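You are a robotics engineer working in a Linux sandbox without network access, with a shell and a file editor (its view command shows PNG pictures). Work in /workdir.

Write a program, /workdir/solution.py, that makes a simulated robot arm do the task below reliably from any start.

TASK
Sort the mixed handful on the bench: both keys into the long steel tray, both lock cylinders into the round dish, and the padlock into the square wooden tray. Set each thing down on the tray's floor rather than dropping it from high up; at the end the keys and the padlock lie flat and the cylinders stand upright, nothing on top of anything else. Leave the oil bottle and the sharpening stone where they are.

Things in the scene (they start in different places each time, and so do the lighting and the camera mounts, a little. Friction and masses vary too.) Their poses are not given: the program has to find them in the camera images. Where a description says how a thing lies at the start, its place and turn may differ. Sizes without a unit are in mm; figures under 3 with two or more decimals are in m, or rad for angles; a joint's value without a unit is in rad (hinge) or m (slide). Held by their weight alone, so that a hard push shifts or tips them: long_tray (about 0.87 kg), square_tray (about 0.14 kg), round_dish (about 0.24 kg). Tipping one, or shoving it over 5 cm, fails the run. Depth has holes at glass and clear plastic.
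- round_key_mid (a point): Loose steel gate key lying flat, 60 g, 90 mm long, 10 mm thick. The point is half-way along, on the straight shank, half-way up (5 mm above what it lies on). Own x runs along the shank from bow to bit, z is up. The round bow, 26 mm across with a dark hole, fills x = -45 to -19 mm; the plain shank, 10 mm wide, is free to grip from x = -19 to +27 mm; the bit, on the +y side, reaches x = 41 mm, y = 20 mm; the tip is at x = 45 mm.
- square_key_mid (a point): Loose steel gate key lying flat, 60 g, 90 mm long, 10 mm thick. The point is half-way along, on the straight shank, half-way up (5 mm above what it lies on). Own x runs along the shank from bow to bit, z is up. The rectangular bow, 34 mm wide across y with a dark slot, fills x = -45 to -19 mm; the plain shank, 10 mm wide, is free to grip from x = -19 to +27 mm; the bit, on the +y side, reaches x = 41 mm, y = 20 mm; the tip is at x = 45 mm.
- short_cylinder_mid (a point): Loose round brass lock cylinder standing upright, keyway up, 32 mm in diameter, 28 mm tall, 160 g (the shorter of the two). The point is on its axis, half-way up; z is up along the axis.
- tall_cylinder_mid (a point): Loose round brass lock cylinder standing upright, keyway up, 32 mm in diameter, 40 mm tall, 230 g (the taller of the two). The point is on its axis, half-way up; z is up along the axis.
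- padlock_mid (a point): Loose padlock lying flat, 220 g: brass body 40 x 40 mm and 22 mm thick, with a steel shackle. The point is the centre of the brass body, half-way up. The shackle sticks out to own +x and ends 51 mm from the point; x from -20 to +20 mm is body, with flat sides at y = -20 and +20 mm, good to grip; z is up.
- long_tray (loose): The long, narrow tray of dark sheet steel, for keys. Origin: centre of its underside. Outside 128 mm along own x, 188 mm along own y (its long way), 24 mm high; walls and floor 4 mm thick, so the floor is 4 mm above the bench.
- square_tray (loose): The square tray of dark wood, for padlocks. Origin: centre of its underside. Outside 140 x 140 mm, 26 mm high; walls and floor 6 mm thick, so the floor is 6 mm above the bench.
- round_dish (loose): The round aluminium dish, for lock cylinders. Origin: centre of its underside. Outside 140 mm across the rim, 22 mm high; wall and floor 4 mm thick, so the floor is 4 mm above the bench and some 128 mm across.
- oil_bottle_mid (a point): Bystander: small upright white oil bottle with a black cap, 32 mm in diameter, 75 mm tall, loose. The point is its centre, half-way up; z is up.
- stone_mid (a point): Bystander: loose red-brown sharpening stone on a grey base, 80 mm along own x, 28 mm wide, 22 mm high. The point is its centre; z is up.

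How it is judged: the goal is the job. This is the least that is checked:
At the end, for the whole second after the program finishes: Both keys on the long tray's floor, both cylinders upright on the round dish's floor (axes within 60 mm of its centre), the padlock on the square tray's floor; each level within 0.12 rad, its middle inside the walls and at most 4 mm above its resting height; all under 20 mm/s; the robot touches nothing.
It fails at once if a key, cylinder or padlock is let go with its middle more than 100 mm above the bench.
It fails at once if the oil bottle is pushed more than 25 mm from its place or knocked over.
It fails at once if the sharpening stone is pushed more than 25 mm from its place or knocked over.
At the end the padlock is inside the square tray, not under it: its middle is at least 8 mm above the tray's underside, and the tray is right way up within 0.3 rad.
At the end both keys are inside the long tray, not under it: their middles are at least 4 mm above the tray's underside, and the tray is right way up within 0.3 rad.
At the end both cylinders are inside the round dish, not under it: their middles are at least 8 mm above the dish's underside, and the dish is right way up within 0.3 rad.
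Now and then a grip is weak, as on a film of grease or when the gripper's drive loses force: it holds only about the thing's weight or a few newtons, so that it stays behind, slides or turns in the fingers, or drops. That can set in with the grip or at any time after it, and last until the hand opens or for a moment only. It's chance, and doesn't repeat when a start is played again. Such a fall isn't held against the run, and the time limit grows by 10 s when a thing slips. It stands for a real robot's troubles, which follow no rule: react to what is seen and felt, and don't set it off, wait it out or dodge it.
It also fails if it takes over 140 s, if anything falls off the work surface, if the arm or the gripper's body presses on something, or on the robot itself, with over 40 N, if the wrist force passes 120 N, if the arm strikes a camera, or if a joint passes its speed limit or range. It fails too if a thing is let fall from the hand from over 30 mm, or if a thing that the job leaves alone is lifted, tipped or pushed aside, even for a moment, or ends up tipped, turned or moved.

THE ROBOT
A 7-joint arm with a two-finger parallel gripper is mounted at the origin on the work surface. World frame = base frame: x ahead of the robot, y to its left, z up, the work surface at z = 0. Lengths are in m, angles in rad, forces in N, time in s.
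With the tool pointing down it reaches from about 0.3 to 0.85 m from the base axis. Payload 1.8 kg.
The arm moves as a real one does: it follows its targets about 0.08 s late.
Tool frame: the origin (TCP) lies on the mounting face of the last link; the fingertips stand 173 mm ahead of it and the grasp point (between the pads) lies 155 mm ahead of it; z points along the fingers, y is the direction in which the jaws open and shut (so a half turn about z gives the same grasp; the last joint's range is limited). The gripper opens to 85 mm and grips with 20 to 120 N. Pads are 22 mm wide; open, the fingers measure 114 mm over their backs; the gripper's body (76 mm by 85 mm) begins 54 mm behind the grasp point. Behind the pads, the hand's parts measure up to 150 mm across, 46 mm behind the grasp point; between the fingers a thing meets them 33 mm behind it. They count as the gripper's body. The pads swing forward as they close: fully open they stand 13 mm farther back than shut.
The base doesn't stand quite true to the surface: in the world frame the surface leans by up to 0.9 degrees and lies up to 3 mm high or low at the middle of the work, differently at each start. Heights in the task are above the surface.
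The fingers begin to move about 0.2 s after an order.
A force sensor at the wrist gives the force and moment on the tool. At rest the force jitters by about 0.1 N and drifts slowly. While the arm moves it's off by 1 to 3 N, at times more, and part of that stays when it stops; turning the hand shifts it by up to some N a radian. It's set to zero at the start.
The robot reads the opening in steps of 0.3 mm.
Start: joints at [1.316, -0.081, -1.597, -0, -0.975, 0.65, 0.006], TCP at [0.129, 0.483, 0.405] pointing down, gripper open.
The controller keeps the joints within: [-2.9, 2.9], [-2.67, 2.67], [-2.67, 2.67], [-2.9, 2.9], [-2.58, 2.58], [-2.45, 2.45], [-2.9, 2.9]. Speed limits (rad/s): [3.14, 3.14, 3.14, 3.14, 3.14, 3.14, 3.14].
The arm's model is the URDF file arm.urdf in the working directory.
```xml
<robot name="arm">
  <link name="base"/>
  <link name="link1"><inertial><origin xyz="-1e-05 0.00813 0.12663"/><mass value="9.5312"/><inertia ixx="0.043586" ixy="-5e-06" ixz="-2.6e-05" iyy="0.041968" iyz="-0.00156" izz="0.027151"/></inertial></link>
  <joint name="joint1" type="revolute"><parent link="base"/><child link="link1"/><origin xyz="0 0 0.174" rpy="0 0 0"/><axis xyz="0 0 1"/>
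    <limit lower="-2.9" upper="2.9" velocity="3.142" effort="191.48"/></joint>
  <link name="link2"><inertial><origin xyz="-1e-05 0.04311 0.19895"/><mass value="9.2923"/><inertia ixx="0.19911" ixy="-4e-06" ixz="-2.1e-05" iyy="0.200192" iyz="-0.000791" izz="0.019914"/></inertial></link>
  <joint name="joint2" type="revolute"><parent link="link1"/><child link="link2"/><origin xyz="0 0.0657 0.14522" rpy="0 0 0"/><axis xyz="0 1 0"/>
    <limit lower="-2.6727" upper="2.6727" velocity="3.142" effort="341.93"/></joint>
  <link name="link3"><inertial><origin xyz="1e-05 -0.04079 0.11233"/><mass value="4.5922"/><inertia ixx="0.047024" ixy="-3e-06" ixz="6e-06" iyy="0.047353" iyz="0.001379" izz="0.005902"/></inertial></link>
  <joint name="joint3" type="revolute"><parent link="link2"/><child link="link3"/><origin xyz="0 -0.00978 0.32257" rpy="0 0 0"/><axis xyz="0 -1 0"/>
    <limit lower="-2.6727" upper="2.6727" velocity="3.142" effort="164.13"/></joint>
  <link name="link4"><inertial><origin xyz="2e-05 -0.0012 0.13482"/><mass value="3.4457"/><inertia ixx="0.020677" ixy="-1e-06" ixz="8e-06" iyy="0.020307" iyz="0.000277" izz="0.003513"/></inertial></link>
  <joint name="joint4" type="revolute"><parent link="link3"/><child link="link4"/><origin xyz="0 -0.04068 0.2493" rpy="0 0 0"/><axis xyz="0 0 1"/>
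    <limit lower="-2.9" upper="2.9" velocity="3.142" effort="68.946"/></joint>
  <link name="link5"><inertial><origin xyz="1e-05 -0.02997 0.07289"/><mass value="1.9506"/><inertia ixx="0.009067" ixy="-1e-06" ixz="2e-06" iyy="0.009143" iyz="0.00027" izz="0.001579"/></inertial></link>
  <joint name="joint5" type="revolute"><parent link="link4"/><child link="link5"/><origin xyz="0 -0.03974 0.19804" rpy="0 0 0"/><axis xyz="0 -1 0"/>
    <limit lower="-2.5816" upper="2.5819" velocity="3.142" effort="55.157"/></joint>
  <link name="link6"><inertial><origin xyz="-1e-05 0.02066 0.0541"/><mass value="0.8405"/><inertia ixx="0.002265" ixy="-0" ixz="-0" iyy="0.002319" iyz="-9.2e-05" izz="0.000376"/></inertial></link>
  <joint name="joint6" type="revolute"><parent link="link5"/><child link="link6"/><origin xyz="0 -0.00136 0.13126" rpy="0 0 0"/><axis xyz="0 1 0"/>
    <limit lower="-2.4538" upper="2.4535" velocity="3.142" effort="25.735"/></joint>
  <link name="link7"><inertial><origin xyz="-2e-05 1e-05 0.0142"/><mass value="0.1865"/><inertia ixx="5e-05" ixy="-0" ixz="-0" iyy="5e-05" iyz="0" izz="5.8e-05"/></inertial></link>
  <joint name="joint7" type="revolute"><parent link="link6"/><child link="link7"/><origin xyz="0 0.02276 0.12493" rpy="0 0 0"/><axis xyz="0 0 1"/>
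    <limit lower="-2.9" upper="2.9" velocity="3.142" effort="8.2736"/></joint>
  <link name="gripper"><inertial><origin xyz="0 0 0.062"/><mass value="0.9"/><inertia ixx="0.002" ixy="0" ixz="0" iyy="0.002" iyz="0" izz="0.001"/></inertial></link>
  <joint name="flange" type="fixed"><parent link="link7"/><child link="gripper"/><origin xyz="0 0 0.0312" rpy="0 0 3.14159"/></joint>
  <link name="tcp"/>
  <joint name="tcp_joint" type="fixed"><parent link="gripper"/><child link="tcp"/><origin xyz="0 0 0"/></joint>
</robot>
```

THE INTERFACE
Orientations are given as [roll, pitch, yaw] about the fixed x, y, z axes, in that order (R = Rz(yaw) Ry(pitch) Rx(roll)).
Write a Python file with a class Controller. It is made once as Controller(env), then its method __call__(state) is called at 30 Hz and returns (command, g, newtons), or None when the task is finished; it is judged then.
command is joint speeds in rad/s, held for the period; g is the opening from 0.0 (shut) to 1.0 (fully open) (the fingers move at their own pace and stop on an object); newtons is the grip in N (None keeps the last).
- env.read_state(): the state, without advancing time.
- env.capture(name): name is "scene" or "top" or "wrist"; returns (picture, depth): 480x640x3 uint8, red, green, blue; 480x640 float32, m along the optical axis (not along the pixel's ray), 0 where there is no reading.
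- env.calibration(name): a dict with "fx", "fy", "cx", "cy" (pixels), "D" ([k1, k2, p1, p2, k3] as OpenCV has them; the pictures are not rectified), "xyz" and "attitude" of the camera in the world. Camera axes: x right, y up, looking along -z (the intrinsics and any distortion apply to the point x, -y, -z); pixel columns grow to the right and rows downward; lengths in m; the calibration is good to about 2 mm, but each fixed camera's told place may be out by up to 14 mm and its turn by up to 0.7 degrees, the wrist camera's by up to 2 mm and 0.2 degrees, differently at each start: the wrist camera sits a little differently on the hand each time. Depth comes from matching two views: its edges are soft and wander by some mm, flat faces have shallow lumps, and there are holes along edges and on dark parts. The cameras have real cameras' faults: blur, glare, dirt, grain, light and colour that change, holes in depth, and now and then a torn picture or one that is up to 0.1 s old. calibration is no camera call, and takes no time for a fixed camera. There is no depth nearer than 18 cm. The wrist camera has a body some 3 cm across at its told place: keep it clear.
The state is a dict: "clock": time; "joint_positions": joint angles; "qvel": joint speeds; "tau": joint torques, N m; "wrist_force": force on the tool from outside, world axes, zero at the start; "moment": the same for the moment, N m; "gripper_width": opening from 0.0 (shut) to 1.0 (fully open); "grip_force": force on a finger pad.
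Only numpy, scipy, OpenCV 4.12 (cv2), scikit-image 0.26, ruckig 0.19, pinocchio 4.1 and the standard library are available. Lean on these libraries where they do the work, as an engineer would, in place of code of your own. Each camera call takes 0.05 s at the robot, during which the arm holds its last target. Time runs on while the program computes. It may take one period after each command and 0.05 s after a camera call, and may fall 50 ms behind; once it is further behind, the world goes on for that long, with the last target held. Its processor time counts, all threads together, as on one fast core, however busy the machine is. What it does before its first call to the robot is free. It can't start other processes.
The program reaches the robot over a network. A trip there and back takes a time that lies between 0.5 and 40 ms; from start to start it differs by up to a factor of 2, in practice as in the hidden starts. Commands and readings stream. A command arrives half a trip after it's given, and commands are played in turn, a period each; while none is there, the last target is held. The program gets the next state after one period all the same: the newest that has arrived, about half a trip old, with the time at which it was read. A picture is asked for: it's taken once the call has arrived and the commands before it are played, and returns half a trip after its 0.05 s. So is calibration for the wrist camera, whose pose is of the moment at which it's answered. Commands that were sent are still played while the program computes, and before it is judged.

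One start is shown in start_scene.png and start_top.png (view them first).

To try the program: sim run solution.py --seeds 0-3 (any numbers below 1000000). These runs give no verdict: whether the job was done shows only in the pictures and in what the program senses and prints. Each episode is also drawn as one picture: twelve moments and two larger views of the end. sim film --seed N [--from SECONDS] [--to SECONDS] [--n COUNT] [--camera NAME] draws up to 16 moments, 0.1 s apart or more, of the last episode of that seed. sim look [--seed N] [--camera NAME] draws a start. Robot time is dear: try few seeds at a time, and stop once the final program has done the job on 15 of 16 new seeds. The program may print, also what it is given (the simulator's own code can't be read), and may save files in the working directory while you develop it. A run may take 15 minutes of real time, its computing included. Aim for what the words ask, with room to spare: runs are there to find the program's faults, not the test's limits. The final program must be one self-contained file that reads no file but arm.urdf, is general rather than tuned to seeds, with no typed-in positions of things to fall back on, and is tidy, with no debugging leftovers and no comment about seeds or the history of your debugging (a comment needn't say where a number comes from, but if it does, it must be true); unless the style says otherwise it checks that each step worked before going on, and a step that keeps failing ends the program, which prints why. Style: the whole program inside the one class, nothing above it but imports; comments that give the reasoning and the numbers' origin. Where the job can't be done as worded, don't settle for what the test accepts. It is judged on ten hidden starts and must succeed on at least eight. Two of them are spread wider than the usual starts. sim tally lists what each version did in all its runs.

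View /workdir/start_scene.png

View /workdir/start_top.png

```bash
cd /workdir; ls -la; sim --help; nproc; python3 -V; cat arm.urdf | head -5
```

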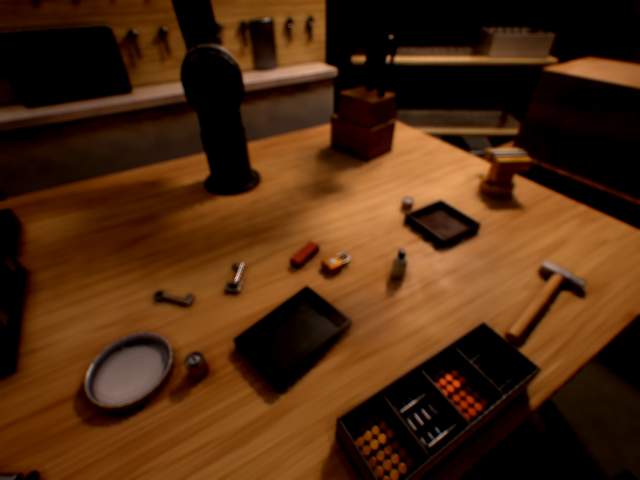

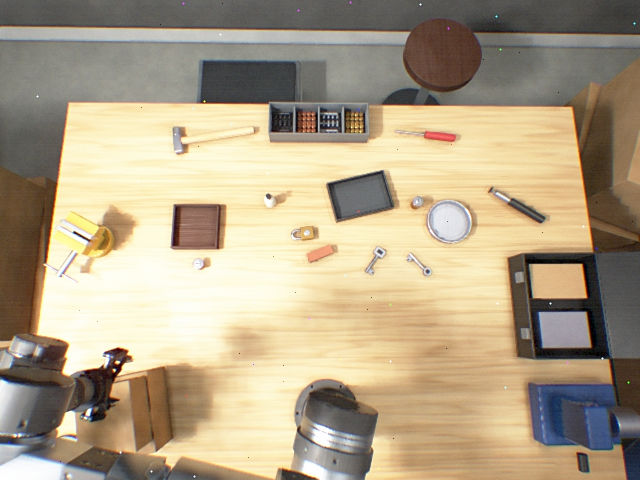

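```text
total 688
drwxr-xr-x  3 agent agent   4096 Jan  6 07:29 .
drwxr-xr-x 23 root  root    4096 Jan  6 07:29 ..
-rw-r--r--  1 agent agent   3490 Jan  1  1970 arm.urdf
drwxr-xr-x  2 agent agent   4096 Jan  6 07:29 pics
-rw-r--r--  1 agent agent 265008 Jan  1  1970 start_scene.png
-rw-r--r--  1 agent agent 418099 Jan  1  1970 start_top.png
usage: sim [-h] {run,look,film,tally} ...

positional arguments:
  {run,look,film,tally}

options:
  -h, --help            show this help message and exit
4
Python 3.13.15
<robot name="arm">
  <link name="base"/>
  <link name="link1"><inertial><origin xyz="-1e-05 0.00813 0.12663"/><mass value="9.5312"/><inertia ixx="0.043586" ixy="-5e-06" ixz="-2.6e-05" iyy="0.041968" iyz="-0.00156" izz="0.027151"/></inertial></link>
  <joint name="joint1" type="revolute"><parent link="base"/><child link="link1"/><origin xyz="0 0 0.174" rpy="0 0 0"/><axis xyz="0 0 1"/>
    <limit lower="-2.9" upper="2.9" velocity="3.142" effort="191.48"/></joint>
```

```bash
cd /workdir; for c in run look film tally; do sim $c --help; done; ls pics; python3 -c "import cv2,pinocchio,ruckig,skimage,scipy;print('ok')"; python3 -c "import matplotlib" ; for s in 1 2 3 4 5 6; do sim look --seed $s --camera top; done
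```

```text
usage: sim run [-h] [--seeds SEEDS] [--film] program

positional arguments:
  program

options:
  -h, --help     show this help message and exit
  --seeds SEEDS
  --film
usage: sim look [-h] [--seed SEED] [--camera CAMERA]

options:
  -h, --help       show this help message and exit
  --seed SEED
  --camera CAMERA
usage: sim film [-h] [--seed SEED] [--from START] [--to STOP] [--n N]
                [--camera CAMERA]

options:
  -h, --help       show this help message and exit
  --seed SEED
  --from START
  --to STOP
  --n N
  --camera CAMERA
usage: sim tally [-h] [program]

positional arguments:
  program

options:
  -h, --help  show this help message and exit
ok
picture: /workdir/pics/look_1.png
picture: /workdir/pics/look_2.png
picture: /workdir/pics/look_3.png
picture: /workdir/pics/look_4.png
picture: /workdir/pics/look_5.png
picture: /workdir/pics/look_6.png
Traceback (most recent call last):
  File "<string>", line 1, in <module>
    import matplotlib
ModuleNotFoundError: No module named 'matplotlib'
```

```bash
cd /workdir; python3 -c "
import cv2,numpy as np
I=[cv2.imread(f'pics/look_{i}.png') for i in range(1,7)]
print(I[0].shape)
cv2.imwrite('m.png',np.vstack([np.hstack(I[:3]),np.hstack(I[3:])]))"; sim look --seed 1 --camera wrist
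```

View /workdir/m.png

View /workdir/pics/look_1.png

```text
(480, 640, 3)
picture: /workdir/pics/look_7.png
```

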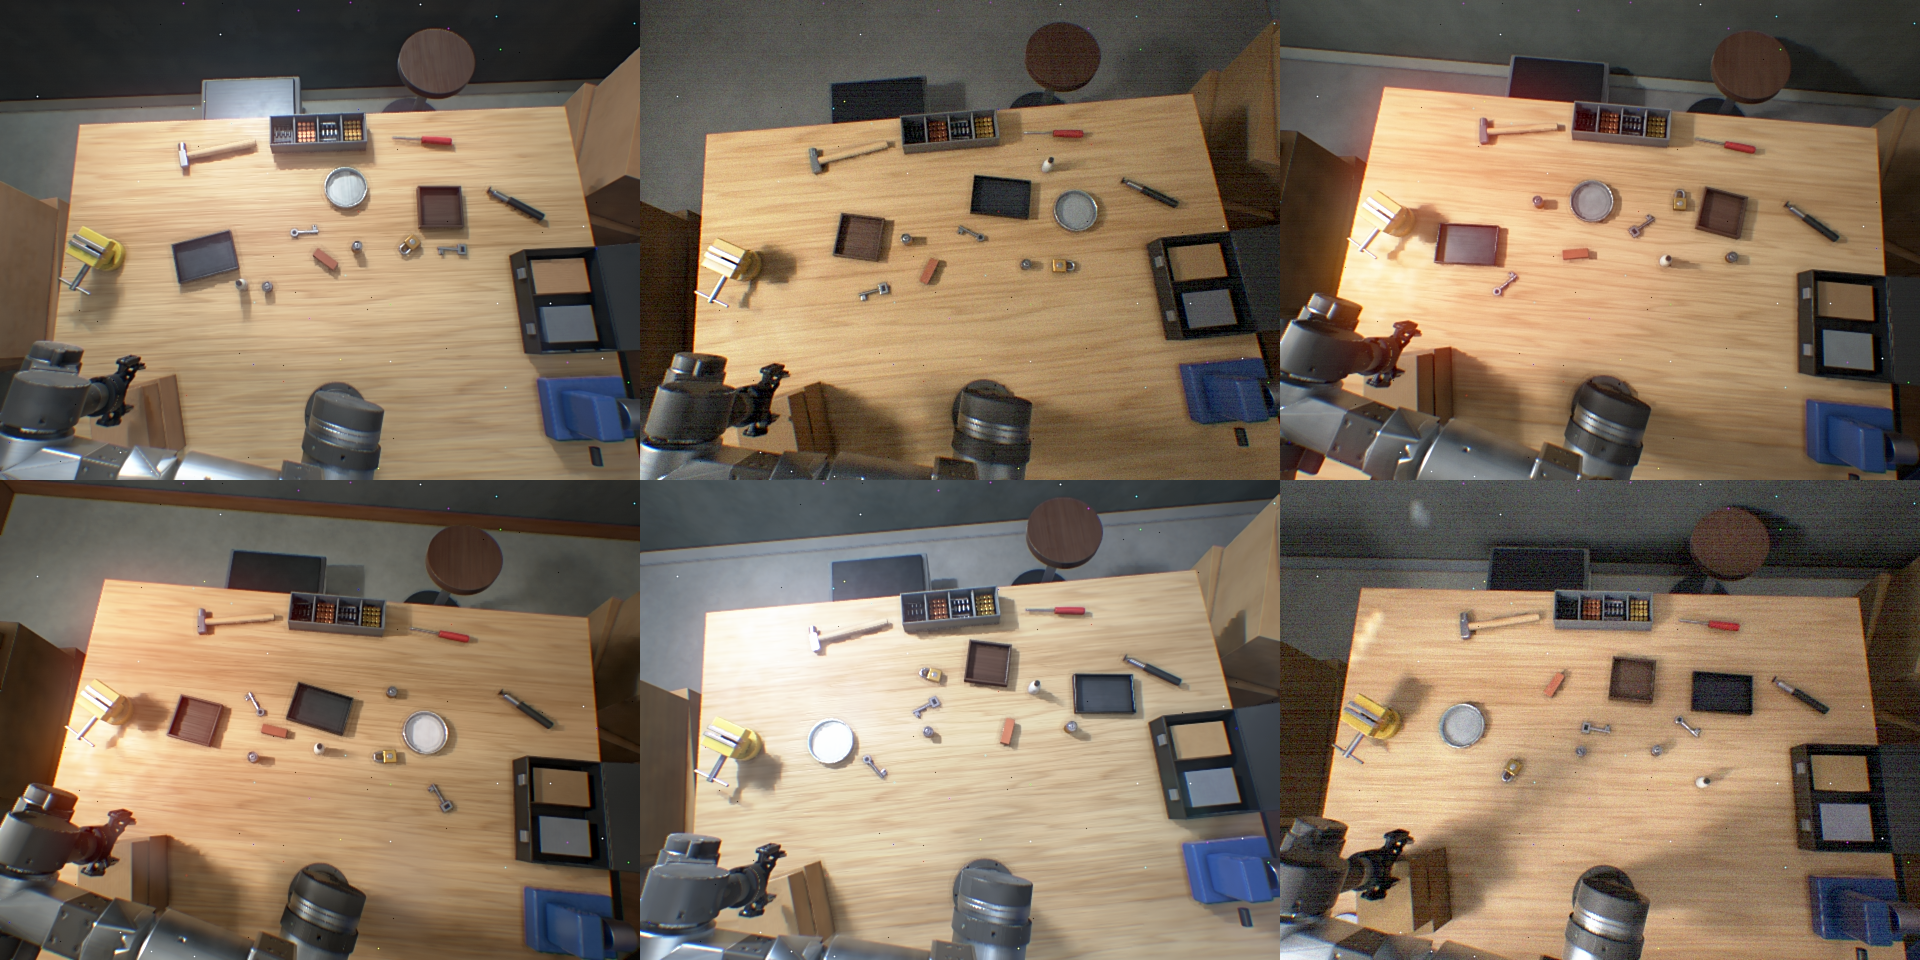

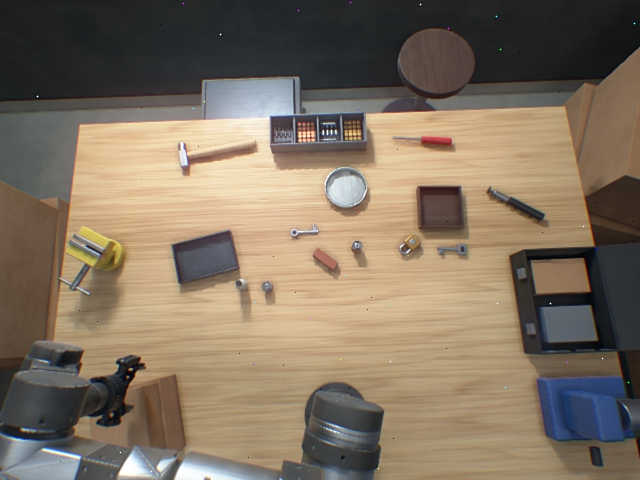

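```bash
cd /workdir; mkdir -p dev data; cat > dev/probe0.py <<'E'
import numpy as np, pickle, time
class Controller:
    def __init__(s, env):
        s.env=env; s.n=0
    def __call__(s, st):
        s.n+=1
        if s.n==1:
            print(st); d={'st':st}
            for c in ['top','scene','wrist']:
                d[c]=(s.env.capture(c), s.env.calibration(c)); print(c,d[c][1], s.env.read_state()['clock'])
            pickle.dump(d,open('data/p0.pkl','wb'))
        if s.n>70: return None
        if s.n>1: print(round(st['clock'],3), round(st['gripper_width'],4), st['grip_force'], np.round(st['wrist_force'],2))
        return np.zeros(7), 0.0 if s.n<35 else 0.5, 40
E
sim run dev/probe0.py --seeds 1; ls pics data
```

View /workdir/pics/look_7.png

```text
seed 1: ran (3.78 s)
  peaks (forces smoothed over 0.04 s; joint_speed as a share of its limit): {'wrist_N': 0.93, 'joint_speed': 0.01}
  printed:
    {'clock': 0.0, 'joint_positions': array([ 1.31628536e+00, -7.57859254e-02, -1.60902198e+00,  1.35205368e-03,
           -9.77249264e-01,  6.50435578e-01,  6.19021308e-03]), 'qvel': array([-1.49496943e-03,  2.00323831e-02, -3.16396685e-02,  4.85594047e-03,
           -9.77346591e-03,  9.23912510e-03,  6.78635474e-05]), 'tau': array([ -0.47563656, -33.58468723,  37.01381685,  -1.77805049,
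             2.23123985,   0.03932196,   0.03730668]), 'wrist_force': array([0., 0., 0.]), 'moment': array([ 0.00290145, -0.00663839,  0.00196404]), 'grip_force': 0.0, 'gripper_width': 0.9985948477751755}
    top {'fx': 382.3, 'fy': 382.3, 'cx': 322.2, 'cy': 246.3, 'D': array([0., 0., 0., 0., 0.]), 'xyz': array([0.22462478, 0.03254355, 1.1885083 ]), 'attitude': array([ 0.22048385,  0.01381185, -1.60921502])} 0.05
    scene {'fx': 330.26666666666665, 'fy': 330.26666666666665, 'cx': 319.5, 'cy': 239.5, 'D': array([-0.0033,  0.0014,  0.    ,  0.    ,  0.    ]), 'xyz': array([ 0.98458363, -0.28114303,  0.53120885]), 'attitude': array([ 0.8819744 , -0.00391035,  1.01241192])} 0.1
    wrist {'fx': 422.1333333333333, 'fy': 422.1333333333333, 'cx': 316.56666666666666, 'cy': 239.63333333333333, 'D': array([0.043, 0.   , 0.   , 0.   , 0.   ]), 'xyz': array([0.12765927, 0.55901165, 0.36412611]), 'attitude': array([-3.22189578e-01,  2.73361380e-04, -2.60990117e-01])} 0.15
    0.183 0.9986 0.0 [0.11 0.57 0.18]
    0.217 0.9986 0.0 [-0.03 -0.07 -0.66]
    0.25 0.9986 0.0 [-0.23 -0.22 -1.27]
    0.283 0.9986 0.0 [ 0.16  0.07 -0.39]
    0.317 0.9986 0.0 [0.   0.46 0.49]
    0.35 0.9986 0.0 [0.05 0.65 0.61]
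    0.383 0.9602 0.0 [-0.04  0.15 -0.46]
    0.417 0.9103 0.0 [ 0.09  0.43 -0.61]
    0.45 0.8565 0.0 [-0.19  0.13 -0.3 ]
    0.483 0.8027 0.0 [ 0.1   0.34 -0.18]
    0.517 0.7489 0.0 [-0.45  0.49  0.21]
    0.55 0.6913 0.0 [-0.03  0.35  0.56]
    0.583 0.6337 0.0 [ 0.02  0.34 -0.17]
    0.617 0.5761 0.0 [-0.02 -0.13 -0.53]
    0.65 0.5147 0.0 [ 0.13 -0.01 -0.55]
    0.683 0.4532 0.0 [ 0.37  0.39 -0.4 ]
    0.717 0.3918 0.0 [-0.04  0.03 -0.17]
    0.75 0.3303 0.0 [-0.08  0.41 -0.6 ]
    0.783 0.2689 0.0 [-0.13  0.09 -0.54]
    0.817 0.2036 0.0 [-0.26  0.19 -0.74]
    0.85 0.1421 0.0 [-0.22 -0.01 -0.3 ]
    0.883 0.0845 0.0 [-0.22  0.3  -0.38]
    0.917 0.023 0.0 [-0.07  0.17  0.04]
    0.95 0.0038 0.0 [-0.08  0.24 -0.2 ]
    0.983 0.0 0.0 [-0.21  0.24 -0.31]
    1.017 0.0 0.0 [-0.11  0.22 -0.21]
    1.05 0.0 0.0 [-0.17 -0.02 -0.11]
    1.083 0.0 0.0 [-0.12  0.24  0.  ]
    1.117 0.0 0.0 [ 0.02  0.16 -0.02]
    1.15 0.0 0.0 [-0.13  0.17 -0.26]
    1.183 0.0 0.0 [-0.15  0.27 -0.15]
    1.217 0.0 0.0 [-0.09  0.01 -0.17]
    1.25 0.0 0.0 [ 0.06 -0.01  0.06]
    1.283 0.0 0.0 [-0.03  0.3   0.01]
    1.317 0.0 0.0 [-0.05  0.11  0.02]
    1.35 0.0 0.0 [ 0.01 -0.09 -0.04]
    1.383 0.0 0.0 [-0.    0.2  -0.06]
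    1.417 0.0 0.0 [ 0.03  0.15 -0.18]
    1.45 0.0 0.0 [ 0.09  0.23 -0.16]
    1.483 0.0 0.0 [ 0.12 -0.01  0.09]
    1.517 0.0422 0.0 [-0.27  0.17  0.05]
    1.55 0.096 0.0 [0.18 0.04 0.12]
    1.583 0.1575 0.0 [-0.12  0.    0.07]
    1.617 0.2151 0.0 [0.04 0.39 0.23]
    1.65 0.2727 0.0 [-0.05  0.34  0.14]
    1.683 0.3303 0.0 [-0.06  0.04  0.11]
    1.717 0.3879 0.0 [0.02 0.11 0.21]
    1.75 0.4494 0.0 [-0.07  0.08  0.13]
    1.783 0.4916 0.0 [-0.03  0.05 -0.11]
    1.817 0.4993 0.0 [-0.12  0.07 -0.19]
    1.85 0.4993 0.0 [-0.06  0.2   0.19]
    1.883 0.4993 0.0 [-0.32  0.14  0.03]
    1.917 0.4993 0.0 [-0.3   0.09 -0.23]
    1.95 0.4993 0.0 [ 0.    0.13 -0.16]
    1.983 0.4993 0.0 [-0.11  0.05 -0.03]
    2.017 0.4993 0.0 [-0.09  0.21  0.14]
    2.05 0.4993 0.0 [0.   0.32 0.19]
    2.083 0.4993 0.0 [ 0.03  0.29 -0.  ]
    2.117 0.4993 0.0 [-0.11  0.05 -0.12]
    2.15 0.4993 0.0 [-0.2   0.08 -0.14]
    2.183 0.4993 0.0 [-0.17  0.24 -0.28]
    2.217 0.4993 0.0 [-0.17 -0.22 -0.13]
    2.25 0.4993 0.0 [-0.11 -0.03 -0.03]
    2.283 0.4993 0.0 [ 0.13  0.14 -0.05]
    2.317 0.4993 0.0 [ 0.05  0.31 -0.03]
    2.35 0.4993 0.0 [-0.08 -0.   -0.19]
    2.383 0.4993 0.0 [ 0.04  0.02 -0.16]
    2.417 0.4993 0.0 [-0.07  0.12 -0.05]
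    2.45 0.4993 0.0 [-0.11  0.24 -0.03]
seed 1 drawn, picture: /workdir/pics/film_1_1.png
1 run
data:
p0.pkl

pics:
film_1_1.png
look_1.png
look_2.png
look_3.png
look_4.png
look_5.png
look_6.png
look_7.png
```

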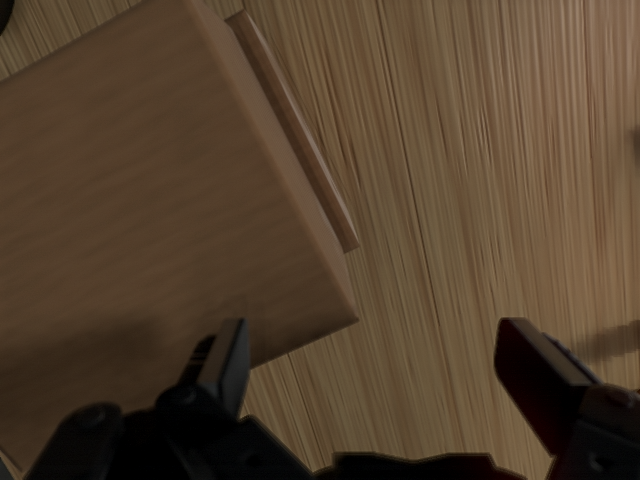

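```bash
cd /workdir; cat > dev/common.py <<'E'
import numpy as np, cv2, pickle
from scipy.spatial.transform import Rotation as Rot
def cloud(depth, cal):
    K=np.array([[cal['fx'],0,cal['cx']],[0,cal['fy'],cal['cy']],[0,0,1]])
    u,v=np.meshgrid(np.arange(640.),np.arange(480.))
    n=cv2.undistortPoints(np.stack([u,v],-1).reshape(-1,1,2),K,np.array(cal['D'])).reshape(480,640,2)
    r=np.dstack([n[...,0],-n[...,1],-np.ones((480,640))])
    R=Rot.from_euler('xyz',cal['attitude']).as_matrix()
    return (r*depth[...,None])@R.T+cal['xyz']
def hcol(z,valid,lo=-0.01,hi=0.05):
    c=cv2.applyColorMap((np.clip((z-lo)/(hi-lo),0,1)*255).astype(np.uint8),cv2.COLORMAP_TURBO); c[~valid]=0; return c
E
cat > dev/v0.py <<'E'
from common import *
d=pickle.load(open('data/p0.pkl','rb'))
rows=[]
for c in ['top','scene','wrist']:
    (im,dep),cal=d[c]; P=cloud(dep,cal)
    rows.append(np.hstack([im[...,::-1],hcol(P[...,2],dep>0),hcol(P[...,2],dep>0,0,0.3)]))
    if c=='top':
        for uv in [(100,420),(150,400),(100,250),(320,135),(560,300),(520,205),(205,257),(440,205),(346,187),(267,287),(450,250),(220,150),(420,140),(490,192),(512,255),(122,255),(320,152)]: print(uv,P[uv[1],uv[0]].round(3))
    if c=='wrist': print(P[200,150])
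cv2.imwrite('m.png',np.vstack(rows))
import pinocchio as pin
m=pin.buildModelFromUrdf('arm.urdf');da=m.createData();pin.framesForwardKinematics(m,da,d['st']['joint_positions']);T=da.oMf[m.getFrameId('tcp')];print(T)
cal=d['wrist'][1];print(T.inverse()*pin.SE3(Rot.from_euler('xyz',cal['attitude']).as_matrix(),cal['xyz']))
E
python3 dev/v0.py
```

View /workdir/m.png

```text
(100, 420) [0.063 0.516 0.334]
(150, 400) [0.075 0.487 0.169]
(100, 250) [0.48  0.679 0.12 ]
(320, 135) [ 0.884  0.031 -0.006]
(560, 300) [ 0.293 -0.689 -0.011]
(520, 205) [ 0.6   -0.604  0.006]
(205, 257) [ 0.474  0.415 -0.007]
(440, 205) [ 0.618 -0.354 -0.015]
(346, 187) [ 0.694 -0.048 -0.014]
(267, 287) [0.366 0.213 0.019]
(450, 250) [ 0.465 -0.37  -0.014]
(220, 150) [0.837 0.371 0.005]
(420, 140) [ 0.856 -0.311 -0.018]
(490, 192) [ 0.658 -0.526 -0.02 ]
(512, 255) [ 0.437 -0.554  0.008]
(122, 255) [0.486 0.671 0.014]
(320, 152) [ 0.826  0.034 -0.017]
[0.12765927 0.55901165 0.36412611]
  R =
   0.257634    0.966223  -0.0061724
   0.966049   -0.257705  -0.0183646
  -0.019335 -0.00123149   -0.999812
  p = 0.127793 0.480332 0.395561

  R =
-0.000361971     0.954489     0.298245
    0.999999  0.000629219 -0.000800055
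-0.000951306     0.298244    -0.954489
  p =  0.0765818 -0.0203666  0.0299849
```

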